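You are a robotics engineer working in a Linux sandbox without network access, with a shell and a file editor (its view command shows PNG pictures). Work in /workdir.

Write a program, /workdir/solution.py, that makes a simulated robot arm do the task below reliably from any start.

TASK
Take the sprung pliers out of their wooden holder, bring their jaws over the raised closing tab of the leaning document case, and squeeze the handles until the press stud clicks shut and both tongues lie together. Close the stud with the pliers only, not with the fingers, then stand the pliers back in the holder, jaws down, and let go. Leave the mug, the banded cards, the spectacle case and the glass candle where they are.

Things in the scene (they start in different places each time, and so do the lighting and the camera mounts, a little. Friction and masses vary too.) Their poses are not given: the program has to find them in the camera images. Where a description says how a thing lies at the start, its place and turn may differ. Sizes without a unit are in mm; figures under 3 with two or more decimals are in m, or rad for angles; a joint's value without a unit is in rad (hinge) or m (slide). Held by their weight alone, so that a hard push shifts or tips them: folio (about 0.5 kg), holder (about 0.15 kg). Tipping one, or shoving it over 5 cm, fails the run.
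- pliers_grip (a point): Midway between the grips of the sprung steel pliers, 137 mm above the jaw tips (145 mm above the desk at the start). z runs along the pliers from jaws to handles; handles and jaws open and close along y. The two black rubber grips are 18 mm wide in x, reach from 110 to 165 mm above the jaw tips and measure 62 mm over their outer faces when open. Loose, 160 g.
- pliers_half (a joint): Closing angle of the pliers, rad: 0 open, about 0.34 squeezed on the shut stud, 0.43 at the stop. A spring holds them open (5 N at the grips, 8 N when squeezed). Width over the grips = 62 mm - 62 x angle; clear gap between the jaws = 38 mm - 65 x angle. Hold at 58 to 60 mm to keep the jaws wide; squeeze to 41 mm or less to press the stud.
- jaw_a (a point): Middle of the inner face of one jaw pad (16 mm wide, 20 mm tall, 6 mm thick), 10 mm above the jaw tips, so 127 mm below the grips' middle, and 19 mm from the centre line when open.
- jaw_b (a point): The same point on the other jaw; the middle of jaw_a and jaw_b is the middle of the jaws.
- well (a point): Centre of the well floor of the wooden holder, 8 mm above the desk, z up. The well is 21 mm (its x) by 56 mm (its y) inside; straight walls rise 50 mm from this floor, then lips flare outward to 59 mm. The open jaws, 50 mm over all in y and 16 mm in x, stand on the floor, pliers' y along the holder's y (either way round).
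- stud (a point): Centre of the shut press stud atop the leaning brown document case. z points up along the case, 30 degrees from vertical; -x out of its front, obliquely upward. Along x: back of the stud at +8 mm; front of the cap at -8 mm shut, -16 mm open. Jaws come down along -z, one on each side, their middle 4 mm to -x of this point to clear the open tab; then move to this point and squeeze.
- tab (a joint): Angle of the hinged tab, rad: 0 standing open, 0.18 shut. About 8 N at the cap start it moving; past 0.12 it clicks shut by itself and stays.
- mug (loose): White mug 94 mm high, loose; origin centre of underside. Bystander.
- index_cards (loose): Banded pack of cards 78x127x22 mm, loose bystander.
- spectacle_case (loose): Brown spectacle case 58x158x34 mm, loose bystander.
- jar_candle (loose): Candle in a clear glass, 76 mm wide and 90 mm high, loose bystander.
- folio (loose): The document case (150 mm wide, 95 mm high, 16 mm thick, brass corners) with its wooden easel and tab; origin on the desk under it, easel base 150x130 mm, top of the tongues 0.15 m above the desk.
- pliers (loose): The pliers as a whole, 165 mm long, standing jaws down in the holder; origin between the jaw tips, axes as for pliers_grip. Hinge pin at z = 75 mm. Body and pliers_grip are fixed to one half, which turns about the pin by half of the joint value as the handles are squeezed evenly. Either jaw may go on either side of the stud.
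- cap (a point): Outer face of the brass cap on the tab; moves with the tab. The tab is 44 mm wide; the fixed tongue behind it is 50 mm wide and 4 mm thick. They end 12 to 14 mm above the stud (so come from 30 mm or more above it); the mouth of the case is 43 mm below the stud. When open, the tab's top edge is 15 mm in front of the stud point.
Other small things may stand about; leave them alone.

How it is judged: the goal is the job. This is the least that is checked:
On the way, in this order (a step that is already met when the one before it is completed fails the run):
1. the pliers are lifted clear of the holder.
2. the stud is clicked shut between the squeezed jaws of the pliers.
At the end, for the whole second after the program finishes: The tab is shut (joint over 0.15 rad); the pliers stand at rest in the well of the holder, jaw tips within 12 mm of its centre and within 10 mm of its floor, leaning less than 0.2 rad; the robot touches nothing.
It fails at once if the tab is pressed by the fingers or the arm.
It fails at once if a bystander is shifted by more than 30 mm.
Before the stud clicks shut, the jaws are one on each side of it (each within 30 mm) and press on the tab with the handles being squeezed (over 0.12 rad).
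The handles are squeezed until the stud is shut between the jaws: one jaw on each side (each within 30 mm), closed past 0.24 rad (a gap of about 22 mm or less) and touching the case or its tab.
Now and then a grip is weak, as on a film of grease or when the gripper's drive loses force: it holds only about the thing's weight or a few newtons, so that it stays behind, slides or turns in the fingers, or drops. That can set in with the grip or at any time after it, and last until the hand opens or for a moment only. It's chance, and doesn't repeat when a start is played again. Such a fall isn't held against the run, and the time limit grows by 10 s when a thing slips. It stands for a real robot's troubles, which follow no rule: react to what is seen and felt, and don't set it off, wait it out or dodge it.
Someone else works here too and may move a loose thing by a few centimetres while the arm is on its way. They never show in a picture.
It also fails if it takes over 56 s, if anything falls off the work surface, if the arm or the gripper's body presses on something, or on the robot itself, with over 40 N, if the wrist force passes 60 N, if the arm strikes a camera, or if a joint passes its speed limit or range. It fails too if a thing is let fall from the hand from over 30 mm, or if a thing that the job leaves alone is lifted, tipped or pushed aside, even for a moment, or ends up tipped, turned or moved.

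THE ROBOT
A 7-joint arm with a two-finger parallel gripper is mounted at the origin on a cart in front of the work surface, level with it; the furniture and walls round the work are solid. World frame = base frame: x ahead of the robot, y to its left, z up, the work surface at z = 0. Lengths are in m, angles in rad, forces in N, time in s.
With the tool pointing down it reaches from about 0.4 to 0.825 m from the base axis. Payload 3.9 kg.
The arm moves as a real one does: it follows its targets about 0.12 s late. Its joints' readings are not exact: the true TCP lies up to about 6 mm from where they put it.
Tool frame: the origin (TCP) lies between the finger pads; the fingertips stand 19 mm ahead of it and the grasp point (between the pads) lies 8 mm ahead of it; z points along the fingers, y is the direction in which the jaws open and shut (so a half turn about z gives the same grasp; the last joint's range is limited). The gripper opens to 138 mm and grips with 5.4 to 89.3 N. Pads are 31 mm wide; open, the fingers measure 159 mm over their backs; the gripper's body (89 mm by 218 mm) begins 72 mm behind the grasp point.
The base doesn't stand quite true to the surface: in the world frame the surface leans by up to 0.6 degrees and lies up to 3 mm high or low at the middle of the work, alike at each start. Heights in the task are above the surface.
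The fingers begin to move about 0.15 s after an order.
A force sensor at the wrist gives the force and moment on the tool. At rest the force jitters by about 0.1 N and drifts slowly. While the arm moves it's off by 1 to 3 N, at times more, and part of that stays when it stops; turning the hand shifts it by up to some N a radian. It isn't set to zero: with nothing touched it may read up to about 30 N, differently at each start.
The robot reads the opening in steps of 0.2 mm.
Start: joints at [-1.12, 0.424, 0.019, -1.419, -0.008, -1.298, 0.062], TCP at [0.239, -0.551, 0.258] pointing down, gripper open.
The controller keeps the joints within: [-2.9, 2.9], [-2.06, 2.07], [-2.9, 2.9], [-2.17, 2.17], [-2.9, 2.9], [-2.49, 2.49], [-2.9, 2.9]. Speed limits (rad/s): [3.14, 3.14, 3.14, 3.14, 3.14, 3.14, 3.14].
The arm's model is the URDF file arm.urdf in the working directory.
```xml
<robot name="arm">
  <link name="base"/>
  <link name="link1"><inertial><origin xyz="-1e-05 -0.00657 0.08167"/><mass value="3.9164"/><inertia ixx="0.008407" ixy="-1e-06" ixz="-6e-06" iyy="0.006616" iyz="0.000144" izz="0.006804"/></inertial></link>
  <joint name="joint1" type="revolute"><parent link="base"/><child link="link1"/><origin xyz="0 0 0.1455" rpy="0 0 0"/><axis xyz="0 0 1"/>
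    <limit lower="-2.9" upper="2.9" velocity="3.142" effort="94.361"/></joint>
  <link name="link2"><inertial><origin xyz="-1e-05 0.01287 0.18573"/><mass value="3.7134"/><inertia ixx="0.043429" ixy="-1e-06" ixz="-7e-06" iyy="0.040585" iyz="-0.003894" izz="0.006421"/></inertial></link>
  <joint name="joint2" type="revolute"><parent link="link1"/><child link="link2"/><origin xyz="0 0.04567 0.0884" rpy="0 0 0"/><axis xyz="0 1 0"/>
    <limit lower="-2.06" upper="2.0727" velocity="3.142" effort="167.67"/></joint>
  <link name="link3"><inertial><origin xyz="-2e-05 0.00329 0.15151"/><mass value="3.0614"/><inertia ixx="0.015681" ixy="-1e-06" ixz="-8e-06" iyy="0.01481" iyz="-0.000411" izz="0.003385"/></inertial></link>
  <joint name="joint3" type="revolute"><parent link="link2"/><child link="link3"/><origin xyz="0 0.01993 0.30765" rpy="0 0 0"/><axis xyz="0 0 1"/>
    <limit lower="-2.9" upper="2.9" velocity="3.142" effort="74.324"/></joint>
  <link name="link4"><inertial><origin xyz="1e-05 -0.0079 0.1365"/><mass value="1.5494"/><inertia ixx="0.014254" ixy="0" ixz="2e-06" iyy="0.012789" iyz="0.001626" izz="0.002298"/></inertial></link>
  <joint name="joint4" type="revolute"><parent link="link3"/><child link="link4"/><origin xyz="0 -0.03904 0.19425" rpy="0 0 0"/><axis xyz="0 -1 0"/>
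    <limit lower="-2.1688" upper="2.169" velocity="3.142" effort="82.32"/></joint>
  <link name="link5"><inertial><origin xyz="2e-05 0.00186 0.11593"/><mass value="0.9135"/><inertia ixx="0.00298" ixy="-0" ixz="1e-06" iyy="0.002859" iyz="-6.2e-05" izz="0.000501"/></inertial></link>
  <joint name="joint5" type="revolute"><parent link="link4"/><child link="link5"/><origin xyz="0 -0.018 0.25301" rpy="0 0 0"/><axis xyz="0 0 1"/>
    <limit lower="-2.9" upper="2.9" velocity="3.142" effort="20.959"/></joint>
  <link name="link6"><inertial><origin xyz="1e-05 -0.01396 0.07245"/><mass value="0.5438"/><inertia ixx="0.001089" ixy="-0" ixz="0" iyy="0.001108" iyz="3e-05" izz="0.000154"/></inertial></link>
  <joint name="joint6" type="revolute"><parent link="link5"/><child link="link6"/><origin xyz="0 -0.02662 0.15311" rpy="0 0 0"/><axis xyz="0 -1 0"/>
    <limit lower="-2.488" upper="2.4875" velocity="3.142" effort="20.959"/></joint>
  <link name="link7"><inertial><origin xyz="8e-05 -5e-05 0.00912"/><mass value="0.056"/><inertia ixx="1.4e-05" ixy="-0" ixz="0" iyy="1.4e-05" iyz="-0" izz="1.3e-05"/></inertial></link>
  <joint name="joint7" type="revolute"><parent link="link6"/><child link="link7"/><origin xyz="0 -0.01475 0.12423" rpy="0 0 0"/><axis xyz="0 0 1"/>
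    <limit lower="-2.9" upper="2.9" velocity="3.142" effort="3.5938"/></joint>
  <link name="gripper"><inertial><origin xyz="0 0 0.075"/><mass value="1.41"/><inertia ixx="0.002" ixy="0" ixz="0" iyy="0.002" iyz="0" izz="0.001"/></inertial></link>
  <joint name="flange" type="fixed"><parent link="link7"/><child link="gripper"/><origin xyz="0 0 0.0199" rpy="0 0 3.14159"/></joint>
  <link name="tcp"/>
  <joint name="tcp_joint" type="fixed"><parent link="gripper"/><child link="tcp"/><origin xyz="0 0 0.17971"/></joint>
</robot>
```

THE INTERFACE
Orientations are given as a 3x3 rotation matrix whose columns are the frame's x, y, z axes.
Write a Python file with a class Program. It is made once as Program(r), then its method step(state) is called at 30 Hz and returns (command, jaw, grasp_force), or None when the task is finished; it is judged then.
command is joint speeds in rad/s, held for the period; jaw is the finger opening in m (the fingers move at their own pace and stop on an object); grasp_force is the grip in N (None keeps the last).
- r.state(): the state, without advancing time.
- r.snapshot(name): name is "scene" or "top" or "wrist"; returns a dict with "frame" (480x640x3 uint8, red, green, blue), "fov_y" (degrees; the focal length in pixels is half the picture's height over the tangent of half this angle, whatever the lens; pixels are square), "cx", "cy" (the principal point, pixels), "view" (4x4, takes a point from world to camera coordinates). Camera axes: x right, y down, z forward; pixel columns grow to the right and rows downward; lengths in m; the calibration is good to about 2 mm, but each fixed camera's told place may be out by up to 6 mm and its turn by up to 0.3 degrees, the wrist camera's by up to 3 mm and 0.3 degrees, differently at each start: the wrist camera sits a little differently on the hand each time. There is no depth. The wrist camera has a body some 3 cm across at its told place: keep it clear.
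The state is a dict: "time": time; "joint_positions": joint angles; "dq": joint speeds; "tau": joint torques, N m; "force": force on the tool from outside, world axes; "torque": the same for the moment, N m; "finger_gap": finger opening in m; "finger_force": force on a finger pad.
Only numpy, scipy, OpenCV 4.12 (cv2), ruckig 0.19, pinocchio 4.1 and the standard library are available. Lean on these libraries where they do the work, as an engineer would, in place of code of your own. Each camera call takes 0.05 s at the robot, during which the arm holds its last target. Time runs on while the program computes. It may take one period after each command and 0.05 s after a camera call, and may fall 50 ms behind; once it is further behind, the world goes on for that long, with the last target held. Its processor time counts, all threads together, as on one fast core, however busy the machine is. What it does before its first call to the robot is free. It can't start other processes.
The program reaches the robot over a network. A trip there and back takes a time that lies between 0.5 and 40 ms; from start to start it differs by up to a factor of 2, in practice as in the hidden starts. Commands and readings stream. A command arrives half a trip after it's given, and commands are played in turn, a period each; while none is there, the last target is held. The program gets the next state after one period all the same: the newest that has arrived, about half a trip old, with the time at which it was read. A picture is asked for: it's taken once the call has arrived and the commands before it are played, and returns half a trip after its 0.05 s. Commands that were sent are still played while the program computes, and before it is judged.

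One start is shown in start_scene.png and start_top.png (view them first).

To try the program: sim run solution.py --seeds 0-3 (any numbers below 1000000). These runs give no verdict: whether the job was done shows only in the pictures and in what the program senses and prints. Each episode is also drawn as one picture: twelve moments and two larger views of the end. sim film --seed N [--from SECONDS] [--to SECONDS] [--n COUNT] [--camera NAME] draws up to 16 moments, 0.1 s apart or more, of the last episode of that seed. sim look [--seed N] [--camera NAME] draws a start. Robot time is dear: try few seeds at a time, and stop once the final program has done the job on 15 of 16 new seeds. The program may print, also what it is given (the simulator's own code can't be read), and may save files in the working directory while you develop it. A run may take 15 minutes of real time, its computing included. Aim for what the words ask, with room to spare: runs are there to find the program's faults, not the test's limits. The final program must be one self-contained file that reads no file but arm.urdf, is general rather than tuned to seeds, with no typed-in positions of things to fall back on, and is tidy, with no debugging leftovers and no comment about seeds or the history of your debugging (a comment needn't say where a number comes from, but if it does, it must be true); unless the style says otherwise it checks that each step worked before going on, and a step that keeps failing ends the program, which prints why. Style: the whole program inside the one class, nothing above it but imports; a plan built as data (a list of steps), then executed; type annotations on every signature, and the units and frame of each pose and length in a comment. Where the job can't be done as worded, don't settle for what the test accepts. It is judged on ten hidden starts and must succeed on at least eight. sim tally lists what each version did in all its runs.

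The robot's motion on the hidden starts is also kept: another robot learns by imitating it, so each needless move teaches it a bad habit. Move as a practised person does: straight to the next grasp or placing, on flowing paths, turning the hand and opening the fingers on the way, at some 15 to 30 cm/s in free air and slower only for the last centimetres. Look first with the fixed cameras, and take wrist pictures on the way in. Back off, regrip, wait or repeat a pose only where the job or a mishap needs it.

View /workdir/start_scene.png

View /workdir/start_top.png

```bash
cd /workdir; ls -la; sim --help; sim run --help; sim look --help; sim film --help; nproc; python3 -V; cat arm.urdf | head -50
```

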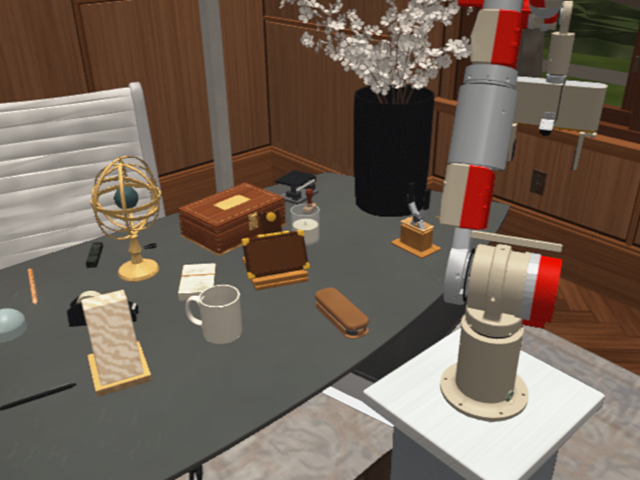

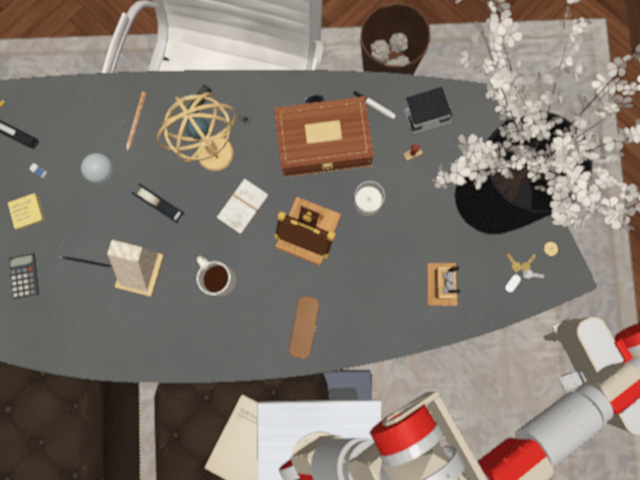

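```text
total 888
drwxr-xr-x  3 agent agent   4096 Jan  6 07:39 .
drwxr-xr-x 23 root  root    4096 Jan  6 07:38 ..
-rw-r--r--  1 agent agent   3475 Jan  1  1970 arm.urdf
drwxr-xr-x  2 agent agent   4096 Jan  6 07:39 pics
-rw-r--r--  1 agent agent 425176 Jan  1  1970 start_scene.png
-rw-r--r--  1 agent agent 464558 Jan  1  1970 start_top.png
usage: sim [-h] {run,look,film,tally} ...

positional arguments:
  {run,look,film,tally}

options:
  -h, --help            show this help message and exit
usage: sim run [-h] [--seeds SEEDS] [--film] program

positional arguments:
  program

options:
  -h, --help     show this help message and exit
  --seeds SEEDS
  --film
usage: sim look [-h] [--seed SEED] [--camera CAMERA]

options:
  -h, --help       show this help message and exit
  --seed SEED
  --camera CAMERA
usage: sim film [-h] [--seed SEED] [--from START] [--to STOP] [--n N]
                [--camera CAMERA]

options:
  -h, --help       show this help message and exit
  --seed SEED
  --from START
  --to STOP
  --n N
  --camera CAMERA
4
Python 3.13.15
<robot name="arm">
  <link name="base"/>
  <link name="link1"><inertial><origin xyz="-1e-05 -0.00657 0.08167"/><mass value="3.9164"/><inertia ixx="0.008407" ixy="-1e-06" ixz="-6e-06" iyy="0.006616" iyz="0.000144" izz="0.006804"/></inertial></link>
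  <joint name="joint1" type="revolute"><parent link="base"/><child link="link1"/><origin xyz="0 0 0.1455" rpy="0 0 0"/><axis xyz="0 0 1"/>
    <limit lower="-2.9" upper="2.9" velocity="3.142" effort="94.361"/></joint>
  <link name="link2"><inertial><origin xyz="-1e-05 0.01287 0.18573"/><mass value="3.7134"/><inertia ixx="0.043429" ixy="-1e-06" ixz="-7e-06" iyy="0.040585" iyz="-0.003894" izz="0.006421"/></inertial></link>
  <joint name="joint2" type="revolute"><parent link="link1"/><child link="link2"/><origin xyz="0 0.04567 0.0884" rpy="0 0 0"/><axis xyz="0 1 0"/>
    <limit lower="-2.06" upper="2.0727" velocity="3.142" effort="167.67"/></joint>
  <link name="link3"><inertial><origin xyz="-2e-05 0.00329 0.15151"/><mass value="3.0614"/><inertia ixx="0.015681" ixy="-1e-06" ixz="-8e-06" iyy="0.01481" iyz="-0.000411" izz="0.003385"/></inertial></link>
  <joint name="joint3" type="revolute"><parent link="link2"/><child link="link3"/><origin xyz="0 0.01993 0.30765" rpy="0 0 0"/><axis xyz="0 0 1"/>
    <limit lower="-2.9" upper="2.9" velocity="3.142" effort="74.324"/></joint>
  <link name="link4"><inertial><origin xyz="1e-05 -0.0079 0.1365"/><mass value="1.5494"/><inertia ixx="0.014254" ixy="0" ixz="2e-06" iyy="0.012789" iyz="0.001626" izz="0.002298"/></inertial></link>
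  <joint name="joint4" type="revolute"><parent link="link3"/><child link="link4"/><origin xyz="0 -0.03904 0.19425" rpy="0 0 0"/><axis xyz="0 -1 0"/>
    <limit lower="-2.1688" upper="2.169" velocity="3.142" effort="82.32"/></joint>
  <link name="link5"><inertial><origin xyz="2e-05 0.00186 0.11593"/><mass value="0.9135"/><inertia ixx="0.00298" ixy="-0" ixz="1e-06" iyy="0.002859" iyz="-6.2e-05" izz="0.000501"/></inertial></link>
  <joint name="joint5" type="revolute"><parent link="link4"/><child link="link5"/><origin xyz="0 -0.018 0.25301" rpy="0 0 0"/><axis xyz="0 0 1"/>
    <limit lower="-2.9" upper="2.9" velocity="3.142" effort="20.959"/></joint>
  <link name="link6"><inertial><origin xyz="1e-05 -0.01396 0.07245"/><mass value="0.5438"/><inertia ixx="0.001089" ixy="-0" ixz="0" iyy="0.001108" iyz="3e-05" izz="0.000154"/></inertial></link>
  <joint name="joint6" type="revolute"><parent link="link5"/><child link="link6"/><origin xyz="0 -0.02662 0.15311" rpy="0 0 0"/><axis xyz="0 -1 0"/>
    <limit lower="-2.488" upper="2.4875" velocity="3.142" effort="20.959"/></joint>
  <link name="link7"><inertial><origin xyz="8e-05 -5e-05 0.00912"/><mass value="0.056"/><inertia ixx="1.4e-05" ixy="-0" ixz="0" iyy="1.4e-05" iyz="-0" izz="1.3e-05"/></inertial></link>
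  <joint name="joint7" type="revolute"><parent link="link6"/><child link="link7"/><origin xyz="0 -0.01475 0.12423" rpy="0 0 0"/><axis xyz="0 0 1"/>
    <limit lower="-2.9" upper="2.9" velocity="3.142" effort="3.5938"/></joint>
  <link name="gripper"><inertial><origin xyz="0 0 0.075"/><mass value="1.41"/><inertia ixx="0.002" ixy="0" ixz="0" iyy="0.002" iyz="0" izz="0.001"/></inertial></link>
  <joint name="flange" type="fixed"><parent link="link7"/><child link="gripper"/><origin xyz="0 0 0.0199" rpy="0 0 3.14159"/></joint>
  <link name="tcp"/>
  <joint name="tcp_joint" type="fixed"><parent link="gripper"/><child link="tcp"/><origin xyz="0 0 0.17971"/></joint>
</robot>
```

```bash
cd /workdir; ls pics; sim tally; for s in 0 1 2; do sim look --seed $s; done; sim look --seed 0 --camera wrist; ls -la pics; python3 -c "import cv2, pinocchio, ruckig, scipy; print('ok')"; python3 -c "import matplotlib"; python3 -c "import mujoco"
```

```text
no runs yet
picture: /workdir/pics/look_1.png
picture: /workdir/pics/look_2.png
picture: /workdir/pics/look_3.png
picture: /workdir/pics/look_4.png
total 1504
drwxr-xr-x 2 agent agent   4096 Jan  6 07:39 .
drwxr-xr-x 3 agent agent   4096 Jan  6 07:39 ..
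-rw-r--r-- 1 agent agent 411873 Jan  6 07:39 look_1.png
-rw-r--r-- 1 agent agent 417122 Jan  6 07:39 look_2.png
-rw-r--r-- 1 agent agent 425542 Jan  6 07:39 look_3.png
-rw-r--r-- 1 agent agent 271583 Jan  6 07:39 look_4.png
ok
Traceback (most recent call last):
  File "<string>", line 1, in <module>
    import matplotlib
ModuleNotFoundError: No module named 'matplotlib'
```

View /workdir/pics/look_1.png

View /workdir/pics/look_2.png

View /workdir/pics/look_3.png

View /workdir/pics/look_4.png

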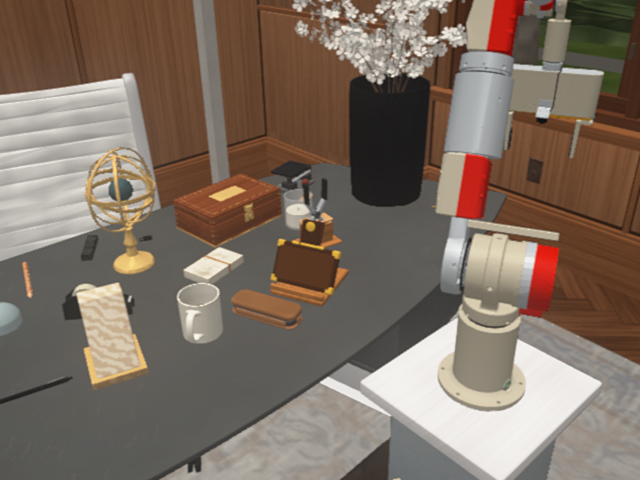

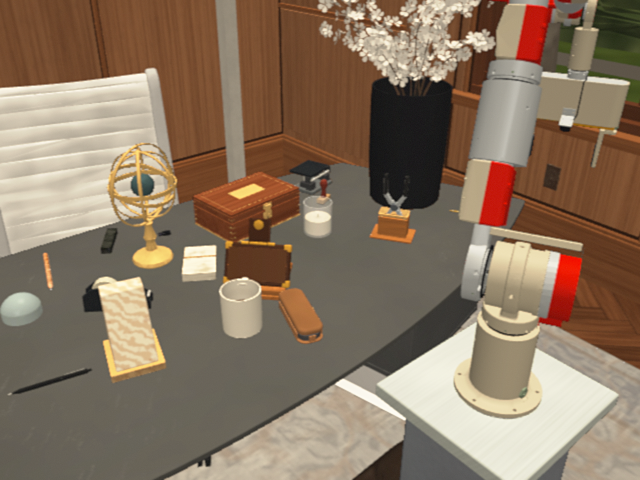

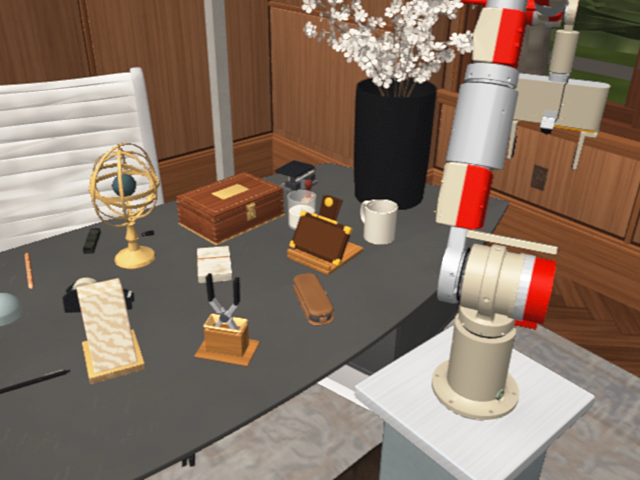

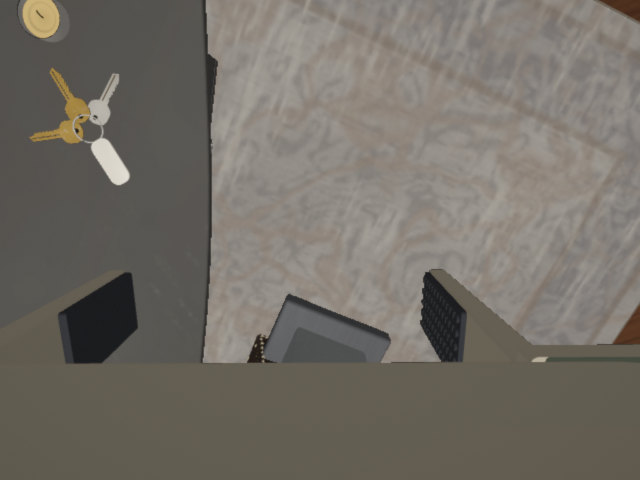

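```bash
cd /workdir; mkdir -p data dev; cat > dev/probe0.py <<'E'
import numpy as np, pickle, time, os
class Program:
    def __init__(s, r):
        s.r=r
        d={n:r.snapshot(n) for n in ("top","scene","wrist")}
        d['state']=r.state()
        k=len([f for f in os.listdir('data') if f.startswith('p0_')])
        pickle.dump(d,open(f'data/p0_{time.time():.3f}.pkl','wb'))
        np.set_printoptions(precision=4,suppress=True)
        for n in ("top","scene","wrist"):
            print(n,{k:v for k,v in d[n].items() if k not in('frame','view')}); print(np.linalg.inv(d[n]['view']))
        print(d['state'])
    def step(s,st): return None
E
sim run dev/probe0.py --seeds 0-1; ls data pics
for s in 3 4 5 6 7 8 9 10 11 12 13 14; do sim look --seed $s --camera top; done
```

```text
seed 0: ran (1.45 s)
  peaks (forces smoothed over 0.04 s; joint_speed as a share of its limit): {'wrist_N': 2.77, 'joint_speed': 0.02}
  printed:
    top {'fov_y': 47.865148576028716, 'cx': 320.5656454935047, 'cy': 244.0424077120662}
    [[ 0.0026 -0.991   0.1336  0.3568]
     [-1.     -0.0026  0.0006 -0.0096]
     [-0.0003 -0.1337 -0.991   1.4091]
     [ 0.      0.      0.      1.    ]]
    scene {'fov_y': 42.85324247189882, 'cx': 311.005519639125, 'cy': 228.49864132926467}
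    [[-0.6611 -0.3378  0.6699 -0.4543]
     [-0.7497  0.3311 -0.573   0.7735]
     [-0.0282 -0.8811 -0.4722  0.771 ]
     [ 0.      0.      0.      1.    ]]
    wrist {'fov_y': 63.063049704693, 'cx': 320.42694931943043, 'cy': 243.3900567074429}
    [[-0.9151 -0.3922 -0.0933  0.2525]
     [-0.4031  0.8868  0.2262 -0.6179]
     [-0.006   0.2446 -0.9696  0.4069]
     [ 0.      0.      0.      1.    ]]
    {'time': 0.15, 'joint_positions': array([-1.1159,  0.4334,  0.0262, -1.4275, -0.0052, -1.2955,  0.0646]), 'dq': array([ 0.0011, -0.0208, -0.0017,  0.0164, -0.0056,  0.0232,  0.0011]), 'tau': array([ -0.8457, -28.3201,  -1.2351,  11.9724,  -1.0069,  -0.1089,
             0.0087]), 'force': array([ 2.6301,  5.0478, -8.1527]), 'torque': array([ 0.1242, -0.0234,  0.0478]), 'finger_force': 0.0, 'finger_gap': 0.137532}
seed 1: ran (1.45 s)
  peaks (forces smoothed over 0.04 s; joint_speed as a share of its limit): {'wrist_N': 2.77, 'joint_speed': 0.02}
  printed:
    top {'fov_y': 47.865148576028716, 'cx': 320.5656454935047, 'cy': 244.0424077120662}
    [[-0.0192 -0.9938  0.1092  0.3566]
     [-0.9998  0.0189 -0.0044 -0.0203]
     [ 0.0023 -0.1093 -0.994   1.4046]
     [ 0.      0.      0.      1.    ]]
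    scene {'fov_y': 42.85324247189882, 'cx': 311.005519639125, 'cy': 228.49864132926467}
    [[-0.6355 -0.3593  0.6834 -0.4382]
     [-0.772   0.3057 -0.5572  0.7919]
     [-0.0088 -0.8817 -0.4717  0.7738]
     [ 0.      0.      0.      1.    ]]
    wrist {'fov_y': 63.063049704693, 'cx': 320.42694931943043, 'cy': 243.3900567074429}
    [[-0.9151 -0.3922 -0.0933  0.2525]
     [-0.4031  0.8868  0.2262 -0.6179]
     [-0.006   0.2446 -0.9696  0.4069]
     [ 0.      0.      0.      1.    ]]
    {'time': 0.15, 'joint_positions': array([-1.1159,  0.4334,  0.0262, -1.4275, -0.0052, -1.2955,  0.0646]), 'dq': array([ 0.0004, -0.0243, -0.0027,  0.0185, -0.0079,  0.0216, -0.0003]), 'tau': array([ -0.8434, -28.3242,  -1.2353,  11.9818,  -1.0091,  -0.1169,
             0.008 ]), 'force': array([ 0.6342, -4.6431, -1.9394]), 'torque': array([-0.0148, -0.0177,  0.0101]), 'finger_force': 0.0, 'finger_gap': 0.137532}
2 run
data:
p0_1799221190.859.pkl
p0_1799221190.997.pkl

pics:
look_1.png
look_2.png
look_3.png
look_4.png
picture: /workdir/pics/look_5.png
picture: /workdir/pics/look_6.png
picture: /workdir/pics/look_7.png
picture: /workdir/pics/look_8.png
picture: /workdir/pics/look_9.png
picture: /workdir/pics/look_10.png
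picture: /workdir/pics/look_11.png
picture: /workdir/pics/look_12.png
picture: /workdir/pics/look_13.png
picture: /workdir/pics/look_14.png
picture: /workdir/pics/look_15.png
picture: /workdir/pics/look_16.png
```

```bash
cd /workdir; python3 -c "
import cv2,numpy as np
ims=[cv2.imread(f'pics/look_{i}.png')[100:400,130:550] for i in range(5,17)]
m=np.vstack([np.hstack(ims[i*3:i*3+3]) for i in range(4)])
cv2.imwrite('data/m.png',cv2.resize(m,None,fx=1.4,fy=1.4,interpolation=cv2.INTER_CUBIC))
"
```

View /workdir/data/m.png

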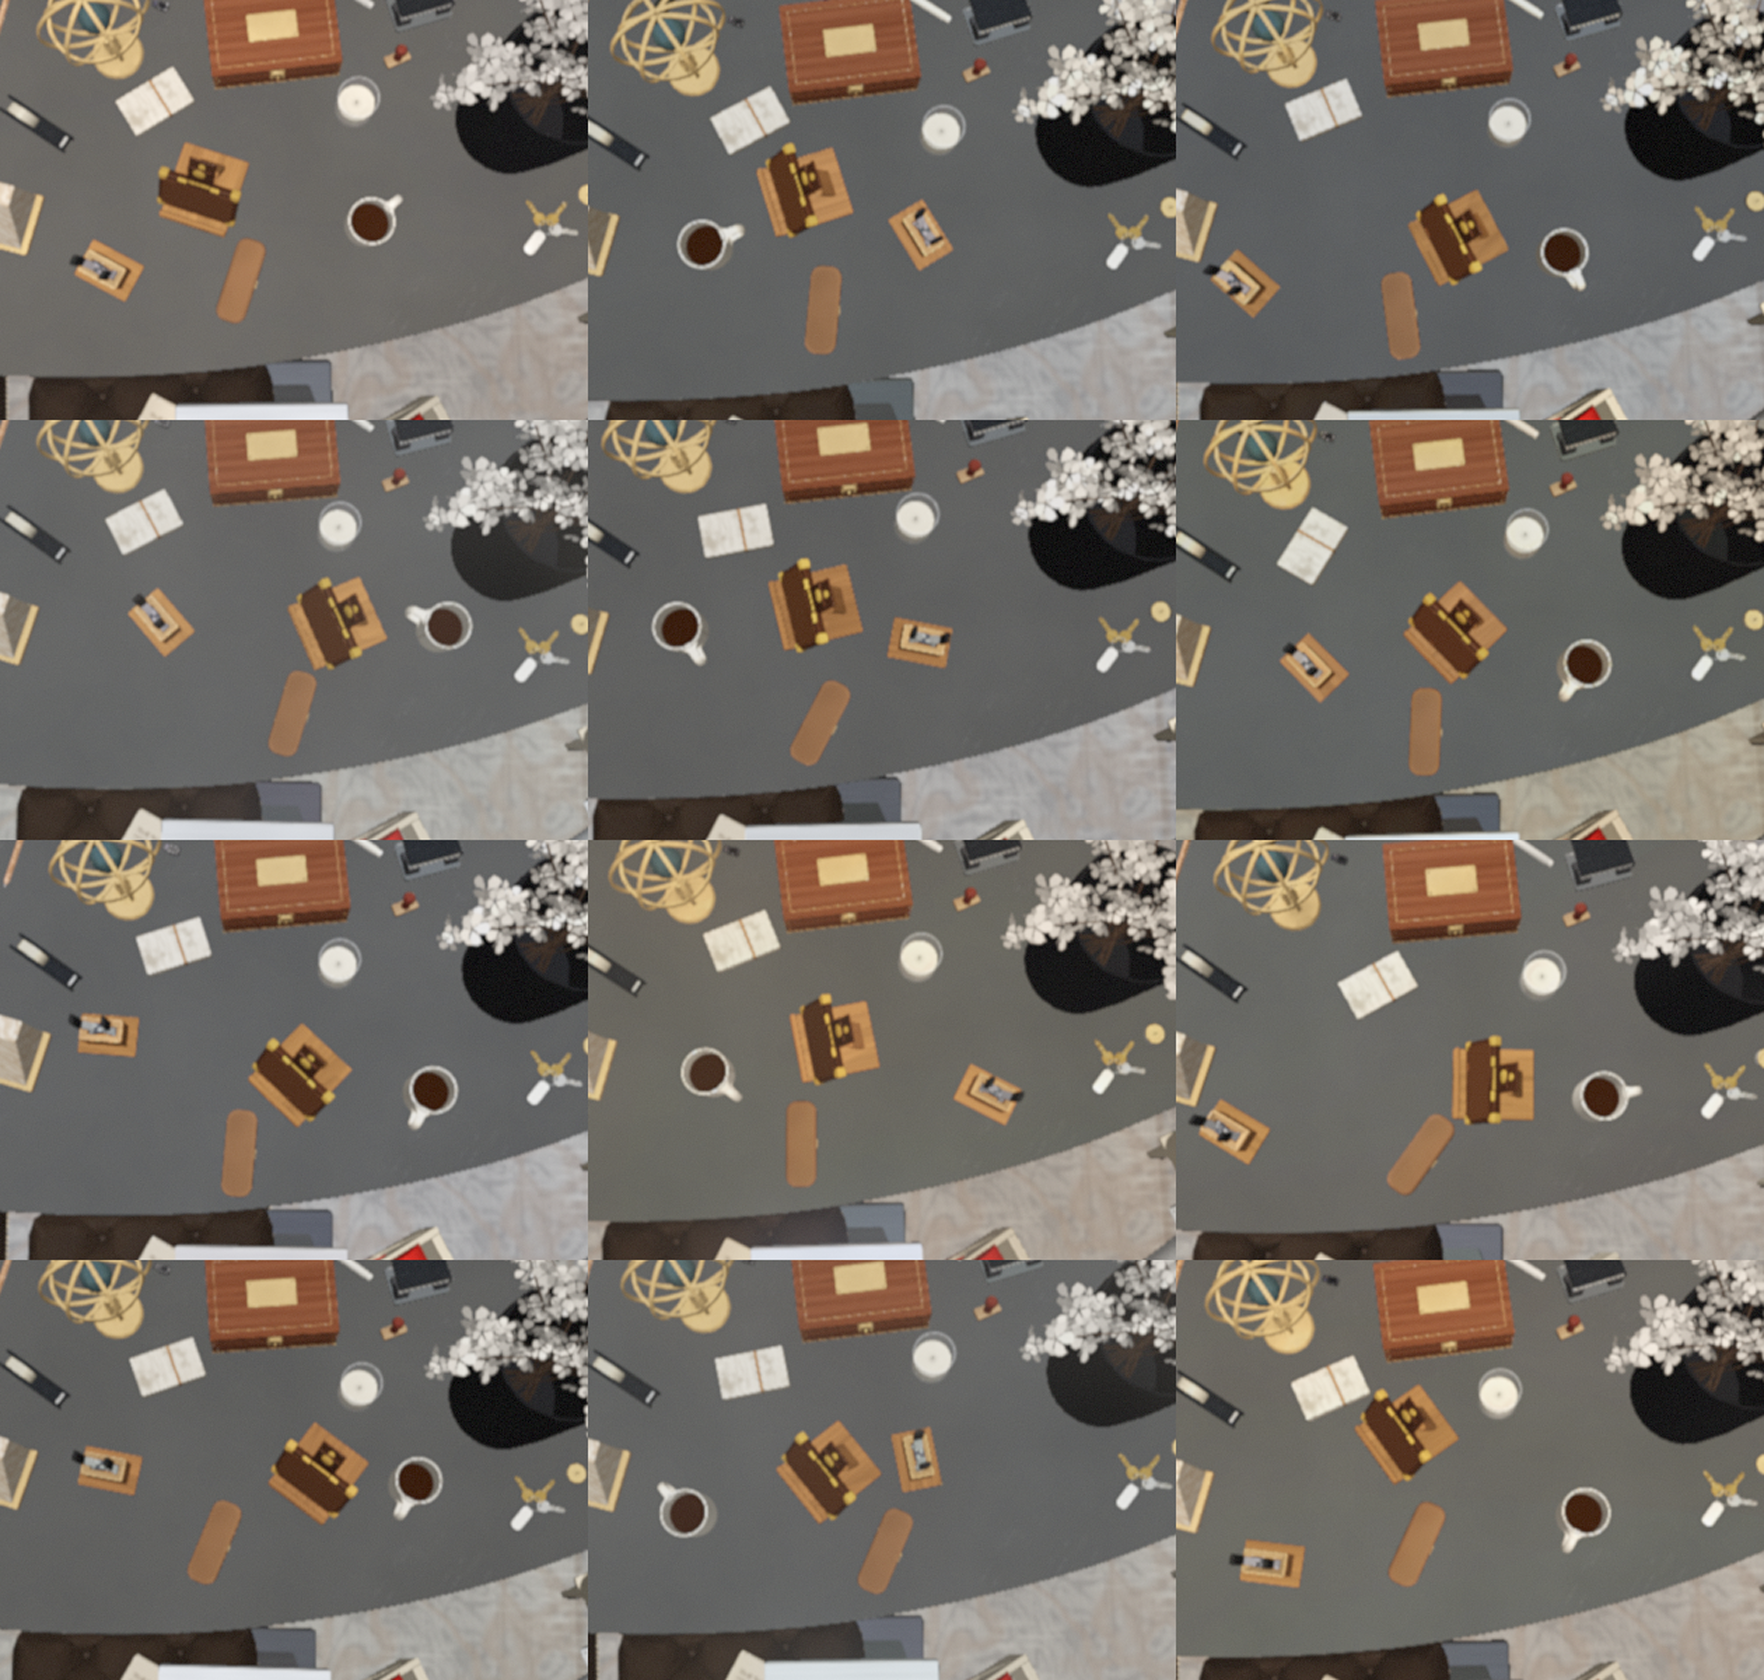

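```bash
cd /workdir; cat > dev/common.py <<'E'
import numpy as np, pickle, glob, cv2, pinocchio as pin
np.set_printoptions(precision=4,suppress=True,linewidth=160)
model=pin.buildModelFromUrdf('arm.urdf'); data=model.createData(); TCP=model.getFrameId('tcp')
def fk(q):
    pin.framesForwardKinematics(model,data,np.array(q,float)); return data.oMf[TCP].homogeneous.copy()
def foc(s): return 240/np.tan(np.radians(s['fov_y'])/2)
def ray(s,u,v):
    T=np.linalg.inv(s['view']); d=T[:3,:3]@np.array([(u-s['cx'])/foc(s),(v-s['cy'])/foc(s),1]); return T[:3,3],d/np.linalg.norm(d)
def onz(s,u,v,z):
    o,d=ray(s,u,v); return o+d*(z-o[2])/d[2]
def proj(s,P):
    P=np.atleast_2d(P); c=P@s['view'][:3,:3].T+s['view'][:3,3]; return c[:,:2]/c[:,2:]*foc(s)+[s['cx'],s['cy']]
def tri(obs):
    A=np.zeros((3,3));b=np.zeros(3)
    for s,u,v in obs:
        o,d=ray(s,u,v);M=np.eye(3)-np.outer(d,d);A+=M;b+=M@o
    p=np.linalg.solve(A,b); return p,[np.round(proj(s,p)[0]-[u,v],1) for s,u,v in obs]
def save(n,im,k=1): cv2.imwrite(n,cv2.resize(im[...,::-1],None,fx=k,fy=k,interpolation=cv2.INTER_CUBIC))
E
cat > dev/a.py <<'E'
from common import *
D=[pickle.load(open(f,'rb')) for f in sorted(glob.glob('data/p0_*'))]
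for i,d in enumerate(D):
    T=fk(d['state']['joint_positions']); print(T); print(np.linalg.inv(T)@np.linalg.inv(d['wrist']['view']))
    save(f'data/s{i}.png',np.hstack([d['top']['frame'],d['scene']['frame']]),1.5)
E
PYTHONPATH=dev python3 dev/a.py
```

View /workdir/data/s1.png

```text
Traceback (most recent call last):
  File "/workdir/dev/a.py", line 1, in <module>
    from common import *
  File "/workdir/dev/common.py", line 1, in <module>
    import numpy as np, pickle, glob, cv2, pinocchio as pin
ModuleNotFoundError: No module named 'cv2'
```

```text
The path /workdir/data/s1.png does not exist. Please provide a valid path.
```

```bash
cd /workdir; echo $PYTHONPATH; python3 dev/a.py
```

View /workdir/data/s1.png

```text
[[ 0.4038 -0.9148 -0.0014  0.2442]
 [-0.9147 -0.4038  0.0158 -0.5456]
 [-0.015  -0.005  -0.9999  0.2486]
 [ 0.      0.      0.      1.    ]]
[[-0.0007 -0.9732 -0.23    0.0671]
 [ 1.     -0.0005 -0.0011  0.0208]
 [ 0.001  -0.23    0.9732 -0.1594]
 [ 0.      0.      0.      1.    ]]
[[ 0.4038 -0.9148 -0.0014  0.2442]
 [-0.9147 -0.4038  0.0158 -0.5456]
 [-0.015  -0.005  -0.9999  0.2486]
 [ 0.      0.      0.      1.    ]]
[[-0.0007 -0.9732 -0.23    0.0671]
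 [ 1.     -0.0005 -0.0011  0.0208]
 [ 0.001  -0.23    0.9732 -0.1594]
 [ 0.      0.      0.      1.    ]]
```

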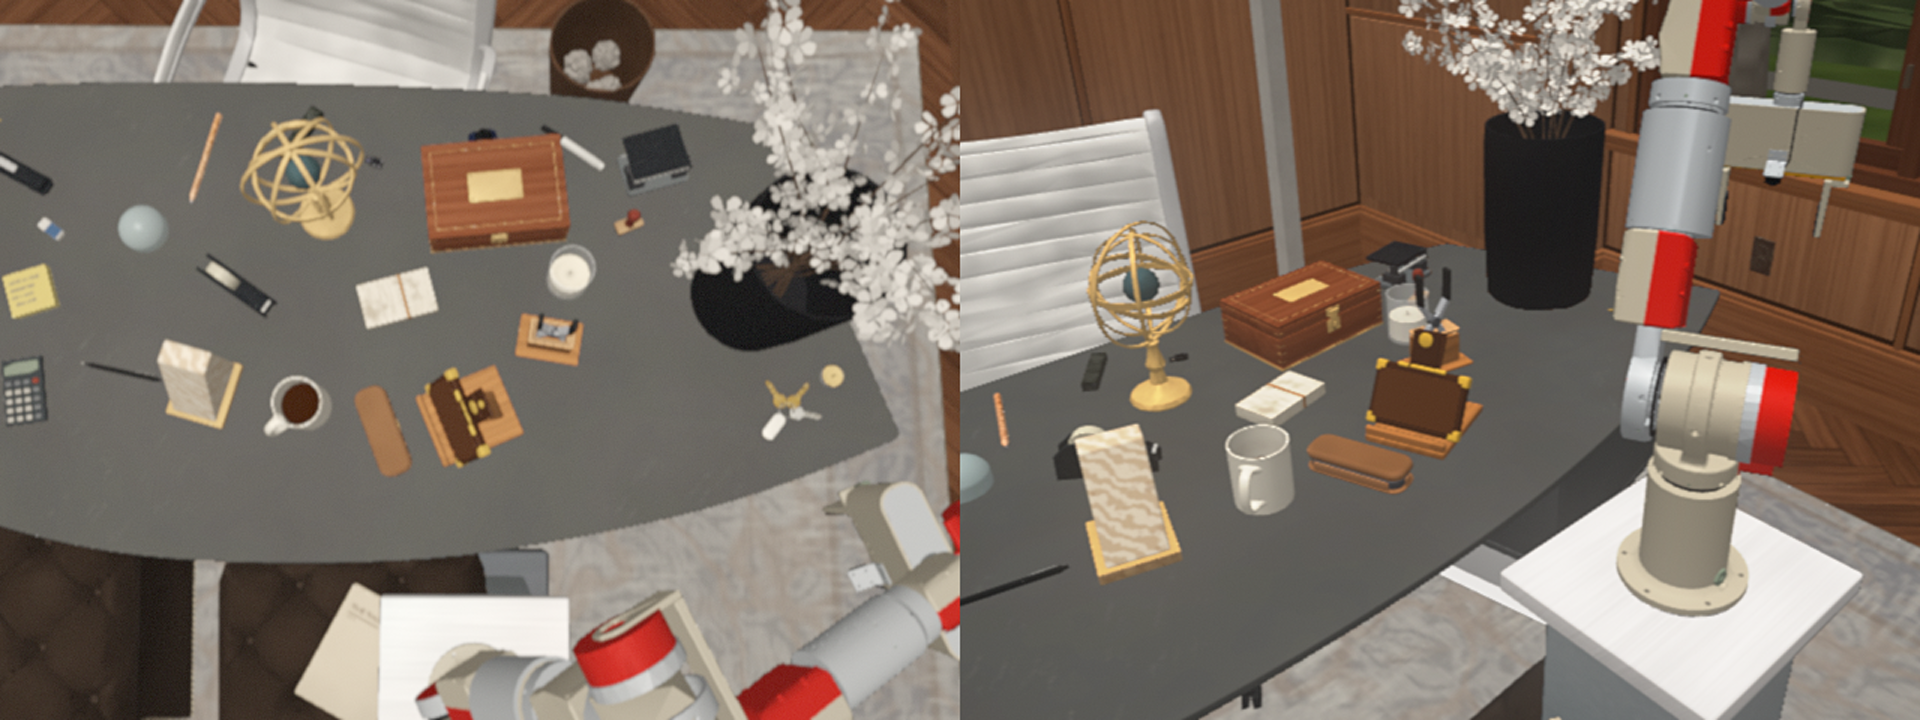

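```bash
cd /workdir; cat > dev/a.py <<'E'
from common import *
D=[pickle.load(open(f,'rb')) for f in sorted(glob.glob('data/p0_*'))]
d=D[1];t=d['top'];s=d['scene']
T=lambda u,v:(t,u/1.5,v/1.5); S=lambda u,v:(s,(u-960)/1.5,v/1.5)
print('vase base',onz(*T(750,295),0), 'top',tri([T(815,245),S(1545,125)]))
print('blossom tip',tri([T(682,262),S(1412,42)]))
print('globe',tri([T(303,170),S(1140,285)]))
print('holder',[onz(*T(*p),.008) for p in [(521,315),(583,321),(578,364),(516,357)]])
print('folio',[onz(*T(*p),.008) for p in [(494,366),(522,434),(444,465),(417,397)]])
print('cap',tri([T(476,403),S(1426,340)]))
d=D[0];save('data/s0.png',np.hstack([d['top']['frame'],d['scene']['frame']]),1.5)
E
python3 dev/a.py
```

View /workdir/data/s0.png

```text
vase base [ 0.6753 -0.4858  0.    ] top (array([ 0.6666, -0.4753,  0.3232]), [array([3.2, 3. ]), array([-3.2,  0.2])])
blossom tip (array([ 0.6259, -0.2009,  0.5155]), [array([-21.3, -16.7]), array([20. , -1.1])])
globe (array([0.8265, 0.2656, 0.1922]), [array([1.9, 1.4]), array([-2.3, -0.6])])
holder [array([ 0.6365, -0.0791,  0.008 ]), array([ 0.6261, -0.1879,  0.008 ]), array([ 0.5499, -0.1781,  0.008 ]), array([ 0.5619, -0.0701,  0.008 ])]
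folio [array([ 0.546 , -0.0317,  0.008 ]), array([ 0.4278, -0.08  ,  0.008 ]), array([0.3744, 0.054 , 0.008 ]), array([0.4914, 0.1018, 0.008 ])]
cap (array([ 0.4664, -0.0056,  0.1301]), [array([1.8, 1.7]), array([-2.6, -0.1])])
```

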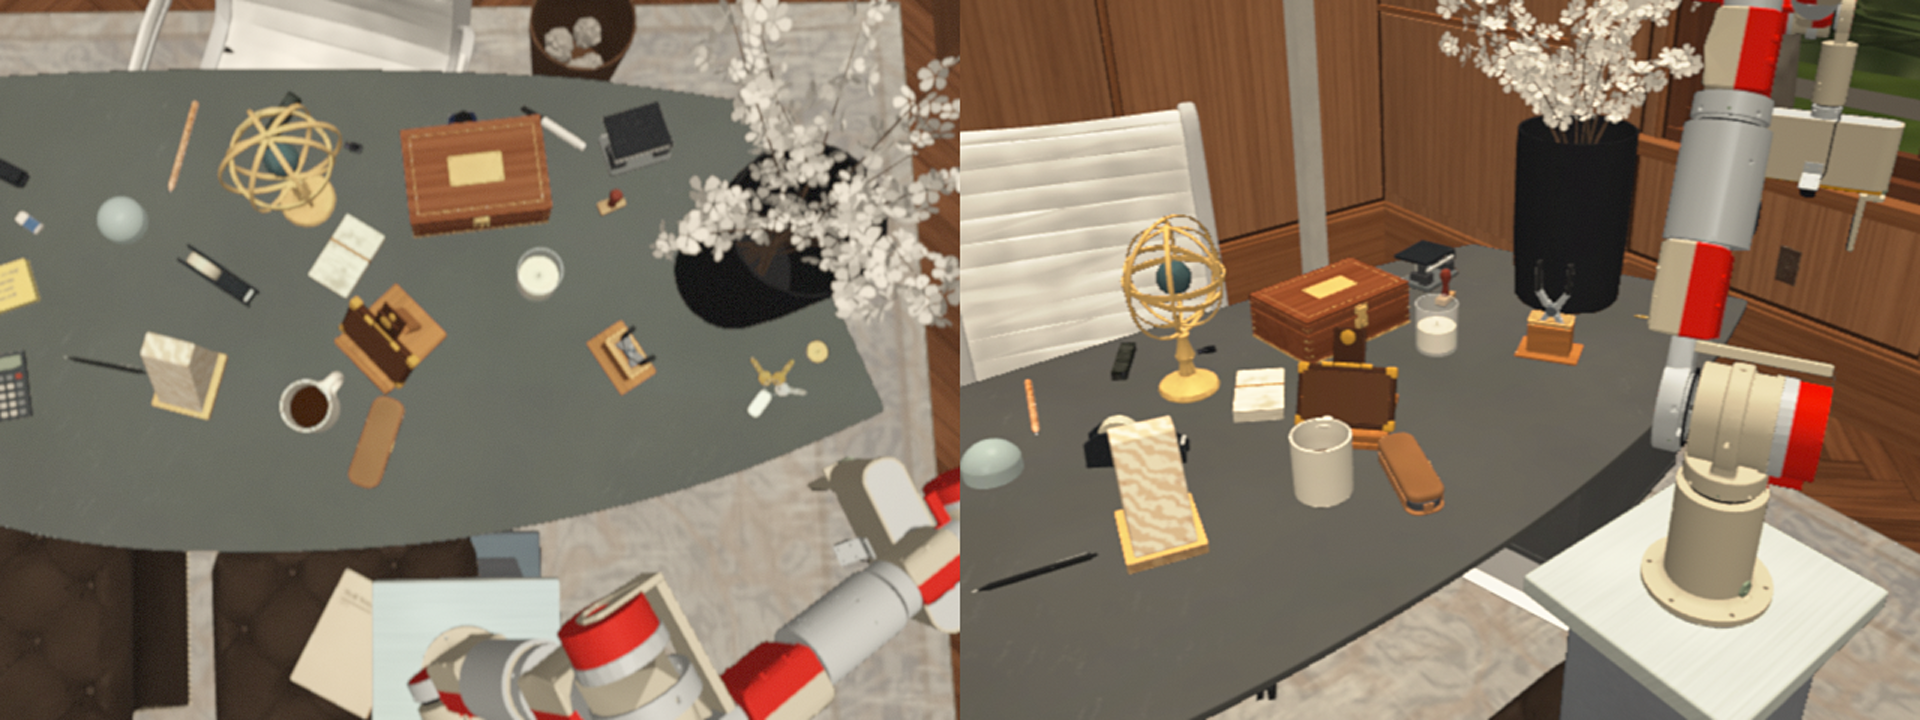

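```bash
cd /workdir; cat > dev/a.py <<'E'
from common import *
D=[pickle.load(open(f,'rb')) for f in sorted(glob.glob('data/p0_*'))]
d=D[0];t=d['top'];s=d['scene']
T=lambda u,v:(t,u/1.5,v/1.5); S=lambda u,v:(s,(u-960)/1.5,v/1.5)
print('holder',[onz(*T(*p),.008) for p in [(621,320),(656,373),(621,395),(586,342)]])
print('folio',[onz(*T(*p),.008) for p in [(396,283),(446,333),(386,393),(335,343)]])
E
python3 dev/a.py
cat > dev/base.py <<'E'
import numpy as np, pickle, time, os, pinocchio as pin
from scipy.spatial.transform import Rotation as Rot
class Base:
    CAM=np.array([[-0.0007,-0.9732,-0.23,0.0671],[1.,-0.0005,-0.0011,0.0208],[0.001,-0.23,0.9732,-0.1594],[0,0,0,1]])
    def __init__(s, r):
        s.r=r; s.m=pin.buildModelFromUrdf('arm.urdf'); s.d=s.m.createData(); s.f=s.m.getFrameId('tcp')
        s.st=r.state(); s.q=np.array(s.st['joint_positions']); s.jaw=0.137; s.F=30; s.g=s.run(); s.shots=[]; s.log=[]
    def fk(s,q):
        pin.framesForwardKinematics(s.m,s.d,q); return s.d.oMf[s.f].homogeneous.copy()
    def ik(s,T,q):
        q=q.copy()
        for i in range(200):
            C=s.fk(q); e=np.r_[T[:3,3]-C[:3,3],pin.log3(T[:3,:3]@C[:3,:3].T)]
            if np.abs(e).max()<1e-5: break
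            J=pin.computeFrameJacobian(s.m,s.d,q,s.f,pin.LOCAL_WORLD_ALIGNED)
            dq=J.T@np.linalg.solve(J@J.T+1e-4*np.eye(6),e); q+=dq*min(1,.2/np.abs(dq).max())
            q=np.clip(q,s.m.lowerPositionLimit+.05,s.m.upperPositionLimit-.05)
        else: print('ik fail',e)
        return q
    def move(s,T,v=.3,w=1.3):
        A=s.fk(s.q); rv=pin.log3(A[:3,:3].T@T[:3,:3]); n=int(30*max(.4,1.5*np.linalg.norm(T[:3,3]-A[:3,3])/v,1.5*np.linalg.norm(rv)/w))
        for i in range(1,n+1):
            u=i/n;u=u*u*(3-2*u); X=np.eye(4);X[:3,3]=A[:3,3]+u*(T[:3,3]-A[:3,3]);X[:3,:3]=A[:3,:3]@pin.exp3(rv*u)
            yield np.clip((s.ik(X,s.q)-s.q)*30,-2.5,2.5)
    def wait(s,t):
        for i in range(int(t*30)): yield np.zeros(7)
    def shot(s,n='wrist',tag=''):
        a=s.r.state(); x=s.r.snapshot(n); x=dict(x); x['before']=a; x['state']=s.r.state(); x['name']=n; x['tag']=tag; x['qc']=s.q.copy(); s.shots.append(x)
    def down(s,p,yaw):
        T=np.eye(4);T[:3,:3]=Rot.from_euler('z',yaw).as_matrix()@np.diag([1,-1,-1]);T[:3,3]=p;return T
    def step(s,st):
        s.st=st
        try: v=next(s.g)
        except StopIteration:
            pickle.dump((s.shots,s.log),open(s.out,'wb')); return None
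        s.q=s.q+v/30; s.log.append((st,s.q.copy(),s.jaw)); return v,s.jaw,s.F
E
cat dev/base.py > dev/probe1.py; cat >> dev/probe1.py <<'E'
class Program(Base):
    out='data/p1.pkl'
    def view(s,p,yaw,tx,ty,d):
        T=s.down(p,yaw); T[:3,:3]=T[:3,:3]@Rot.from_euler('xy',[tx,ty]).as_matrix()
        R=T[:3,:3]; z=R@s.CAM[:3,:3]@np.array([0,-.12,1]); T[:3,3]=np.array(p)-d*z-R@s.CAM[:3,3]
        print(T[:3,3].round(3)); yield from s.move(T); yield from s.wait(.4); s.shot()
    def run(s):
        s.shot('top');s.shot('scene');s.shot()
        H=[.518,-.279,.08];F=[.558,.125,.08]
        yield from s.move(s.down([.4,-.3,.3],-1.2))
        yield from s.view(H,-1.2,0,0,.31)
        yield from s.view(H,-1.6,-.6,0,.31)
        yield from s.view(H,-1.,-.7,-.3,.31)
        yield from s.view(H,-1.6,-.3,.8,.31)
        yield from s.view(H,-1.,0.,.9,.31)
        yield from s.move(s.down([.5,-.05,.3],-1.2))
        yield from s.view(F,-.8,0,0,.3)
        yield from s.view(F,-.8,0,.75,.3)
        yield from s.view(F,-.8,0,-.5,.3)
        yield from s.view(F,-1.6,-.7,0,.3)
        yield from s.view(F,-2.35,0,0,.3)
        yield from s.view(F,-2.35,.52,0,.33)
        yield from s.view(F,-2.35,0,-.6,.3)
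        yield from s.view(F,-2.35,0,.9,.3)
        for j in (.1,.059,.04):
            s.jaw=j; yield from s.wait(1); s.shot()
E
cat > dev/dry.py <<'E'
import sys; from common import *
import importlib; P=importlib.import_module(sys.argv[1]).Program
class R:
    def state(s): return {'joint_positions':np.array([-1.1159,0.4334,0.0262,-1.4275,-0.0052,-1.2955,0.0646])}
    def snapshot(s,n):
        T=fk(p.q); print('  z',T[:3,2],'cam',(T@p.CAM)[:3,3],p.q.round(2)); return {}
p=P(R()); p.out='/tmp/x';n=0
while p.step(R().state()) is not None:n+=1
print(n/30)
E
python3 dev/dry.py probe1
```

```text
holder [array([ 0.5862, -0.2723,  0.008 ]), array([ 0.4922, -0.3294,  0.008 ]), array([ 0.4552, -0.2673,  0.008 ]), array([ 0.5487, -0.21  ,  0.008 ])]
folio [array([0.6592, 0.1193, 0.008 ]), array([0.5691, 0.0331, 0.008 ]), array([0.4664, 0.1381, 0.008 ]), array([0.5552, 0.2261, 0.008 ])]
  z [-0.0014  0.0158 -0.9999] cam [ 0.2524 -0.6179  0.4069] [-1.12  0.43  0.03 -1.43 -0.01 -1.3   0.06]
  z [-0.0014  0.0158 -0.9999] cam [ 0.2524 -0.6179  0.4069] [-1.12  0.43  0.03 -1.43 -0.01 -1.3   0.06]
  z [-0.0014  0.0158 -0.9999] cam [ 0.2524 -0.6179  0.4069] [-1.12  0.43  0.03 -1.43 -0.01 -1.3   0.06]
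[ 0.525 -0.242  0.231]
  z [ 0.  0. -1.] cam [ 0.5304 -0.3118  0.3902] [-0.52  0.38  0.2  -1.56 -0.08 -1.21  0.9 ]
[ 0.621 -0.25   0.193]
  z [-0.5644  0.0165 -0.8253] cam [ 0.6918 -0.3192  0.3362] [-0.33  1.03  0.22 -0.63 -0.3  -2.09  1.37]
[ 0.613 -0.218  0.187]
  z [-0.6642 -0.1579 -0.7307] cam [ 0.742  -0.2584  0.2965] [-0.26  1.03  0.31 -0.72 -0.5  -2.14  0.78]
[ 0.586 -0.16   0.153]
  z [-0.3154 -0.6764 -0.6656] cam [ 0.6148 -0.0935  0.3117] [ 0.18  0.79 -0.09 -1.43 -0.64 -1.45  2.08]
[ 0.461 -0.152  0.149]
ik fail [-0.0033 -0.0009 -0.0015 -0.001   0.0056 -0.0012]
ik fail [-0.0107 -0.0035 -0.0046 -0.0025  0.0165 -0.0066]
ik fail [-0.0217 -0.0084 -0.0087 -0.0041  0.0299 -0.0185]
ik fail [-0.0328 -0.0144 -0.0122 -0.0052  0.0403 -0.0335]
ik fail [-0.0386 -0.0182 -0.0131 -0.0054  0.043  -0.0439]
ik fail [-0.0385 -0.0186 -0.012  -0.0046  0.0395 -0.0463]
ik fail [-0.0384 -0.0186 -0.0116 -0.0037  0.0374 -0.0477]
ik fail [-0.0404 -0.0196 -0.0122 -0.003   0.0381 -0.0511]
ik fail [-0.0435 -0.0211 -0.0134 -0.0024  0.0405 -0.0556]
ik fail [-0.0464 -0.0225 -0.0147 -0.0019  0.043  -0.0597]
ik fail [-0.0482 -0.0233 -0.0156 -0.0014  0.0445 -0.0622]
ik fail [-0.0481 -0.0232 -0.0156 -0.0011  0.0441 -0.0623]
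  z [ 0.4425 -0.7117 -0.5455] cam [ 0.4659 -0.061   0.3324] [ 1.08  1.02 -1.22 -2.12 -0.13 -0.15  1.37]
[0.55  0.163 0.221]
  z [-0.  0. -1.] cam [0.5814 0.1004 0.3802] [ 0.71  0.54 -0.57 -1.46  0.3  -1.23  0.9 ]
[0.489 0.226 0.16 ]
  z [ 0.4749 -0.489  -0.7317] cam [0.4325 0.2538 0.3228] [ 1.53  0.87 -1.   -1.81 -0.08 -0.75  1.61]
[0.599 0.112 0.219]
  z [-0.334   0.3439 -0.8776] cam [0.6788 0.0001 0.3272] [ 0.19  0.75 -0.31 -1.09  0.54 -1.72  0.69]
[0.665 0.155 0.175]
  z [-0.6439  0.0188 -0.7648] cam [0.7501 0.0854 0.3098] [ 0.21  1.33 -0.28 -0.08  0.49 -2.41  1.9 ]
[0.596 0.134 0.221]
  z [ 0.  0. -1.] cam [0.5339 0.1011 0.3802] [ 0.71  0.71 -0.82 -1.31  0.52 -1.33  2.25]
[0.531 0.193 0.238]
  z [ 0.3535 -0.3492 -0.8678] cam [0.4148 0.2139 0.3664] [ 1.37  0.8  -1.19 -1.61  0.31 -0.95  2.61]
[0.536 0.073 0.215]
  z [ 0.3968  0.4017 -0.8253] cam [ 0.4189 -0.0153  0.3086] [ 0.45  0.32 -0.65 -1.89  0.96 -0.85  1.6 ]
[0.665 0.204 0.142]
ik fail [-0.     -0.      0.     -0.      0.0001 -0.    ]
ik fail [ 0.  0.  0. -0.  0. -0.]
ik fail [ 0.0051  0.0019 -0.0022  0.0019  0.0023 -0.0017]
ik fail [ 0.0085  0.0031 -0.0045  0.0038  0.0043 -0.0033]
ik fail [ 0.0112  0.0042 -0.0059  0.0052  0.0057 -0.0045]
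ik fail [ 0.0132  0.005  -0.007   0.0062  0.0068 -0.0055]
ik fail [ 0.0144  0.0054 -0.0077  0.0068  0.0074 -0.0061]
ik fail [ 0.0148  0.0056 -0.008   0.007   0.0077 -0.0063]
  z [-0.5141 -0.5268 -0.6769] cam [0.7032 0.2417 0.3132] [ 0.34  1.51 -1.27  0.1   0.87 -2.42  2.58]
  z [-0.5141 -0.5268 -0.6769] cam [0.7032 0.2417 0.3132] [ 0.34  1.51 -1.27  0.1   0.87 -2.42  2.58]
  z [-0.5141 -0.5268 -0.6769] cam [0.7032 0.2417 0.3132] [ 0.34  1.51 -1.27  0.1   0.87 -2.42  2.58]
  z [-0.5141 -0.5268 -0.6769] cam [0.7032 0.2417 0.3132] [ 0.34  1.51 -1.27  0.1   0.87 -2.42  2.58]
24.5
```

```bash
cd /workdir; python3 - <<'E'
s=open('dev/probe1.py').read()
s=s.replace("s.view(H,-1.,0.,.9,.31)","s.view(H,-1.,0.,.45,.31)").replace("s.view(F,-2.35,0,.9,.3)","s.view(F,-2.35,0,.6,.31)").replace("s.view(F,-1.6,-.7,0,.3)","s.view(F,-2.35,-.52,0,.33)").replace("s.view(H,-1.,-.7,-.3,.31)","s.view(H,-1.,-.55,-.1,.31)")
open('dev/probe1.py','w').write(s)
E
python3 dev/dry.py probe1
```

```text
  z [-0.0014  0.0158 -0.9999] cam [ 0.2524 -0.6179  0.4069] [-1.12  0.43  0.03 -1.43 -0.01 -1.3   0.06]
  z [-0.0014  0.0158 -0.9999] cam [ 0.2524 -0.6179  0.4069] [-1.12  0.43  0.03 -1.43 -0.01 -1.3   0.06]
  z [-0.0014  0.0158 -0.9999] cam [ 0.2524 -0.6179  0.4069] [-1.12  0.43  0.03 -1.43 -0.01 -1.3   0.06]
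[ 0.525 -0.242  0.231]
  z [ 0.  0. -1.] cam [ 0.5304 -0.3118  0.3902] [-0.52  0.38  0.2  -1.56 -0.08 -1.21  0.9 ]
[ 0.621 -0.25   0.193]
  z [-0.5644  0.0165 -0.8253] cam [ 0.6918 -0.3192  0.3362] [-0.33  1.03  0.22 -0.63 -0.3  -2.09  1.37]
[ 0.588 -0.21   0.201]
  z [-0.4858 -0.2108 -0.8483] cam [ 0.6874 -0.2432  0.3398] [-0.27  0.78  0.26 -1.09 -0.42 -1.8   0.94]
[ 0.586 -0.16   0.153]
  z [-0.3154 -0.6764 -0.6656] cam [ 0.6148 -0.0935  0.3117] [ 0.16  0.79 -0.07 -1.43 -0.65 -1.46  2.08]
[ 0.484 -0.188  0.202]
  z [ 0.235  -0.366  -0.9004] cam [ 0.4619 -0.1922  0.3746] [-0.09  0.17 -0.02 -2.08 -0.56 -0.68  1.29]
[0.55  0.163 0.221]
  z [ 0.  0. -1.] cam [0.5814 0.1004 0.3802] [ 0.12  0.37  0.31 -1.61 -0.12 -1.19  1.25]
[0.489 0.226 0.16 ]
  z [ 0.4749 -0.489  -0.7317] cam [0.4325 0.2538 0.3228] [ 0.77  0.44  0.14 -2.   -0.95 -1.09  2.34]
[0.599 0.112 0.219]
  z [-0.334   0.3439 -0.8776] cam [0.6788 0.0001 0.3272] [-0.2   0.65  0.44 -1.22  0.16 -1.6   0.98]
[0.652 0.074 0.218]
  z [-0.3535  0.3492 -0.8678] cam [ 0.6483 -0.0167  0.3668] [-0.06  0.8   0.12 -0.92  0.29 -1.78  2.39]
[0.596 0.134 0.221]
  z [ 0.  0. -1.] cam [0.5339 0.1011 0.3802] [ 0.32  0.48 -0.07 -1.43  0.04 -1.23  2.6 ]
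[0.531 0.193 0.238]
  z [ 0.3535 -0.3492 -0.8678] cam [0.4148 0.2139 0.3664] [ 1.3   0.64 -0.95 -1.65  0.01 -0.93  2.85]
[0.536 0.073 0.215]
  z [ 0.3968  0.4017 -0.8253] cam [ 0.4189 -0.0153  0.3086] [ 0.29  0.26 -0.45 -1.92  0.86 -0.79  1.66]
[0.651 0.19  0.186]
  z [-0.3968 -0.4017 -0.8253] cam [0.6605 0.2292 0.3559] [ 0.52  1.14 -0.43 -0.53  0.1  -2.04  2.59]
  z [-0.3968 -0.4017 -0.8253] cam [0.6605 0.2292 0.3559] [ 0.52  1.14 -0.43 -0.53  0.1  -2.04  2.59]
  z [-0.3968 -0.4017 -0.8253] cam [0.6605 0.2292 0.3559] [ 0.52  1.14 -0.43 -0.53  0.1  -2.04  2.59]
  z [-0.3968 -0.4017 -0.8253] cam [0.6605 0.2292 0.3559] [ 0.52  1.14 -0.43 -0.53  0.1  -2.04  2.59]
23.566666666666666
```

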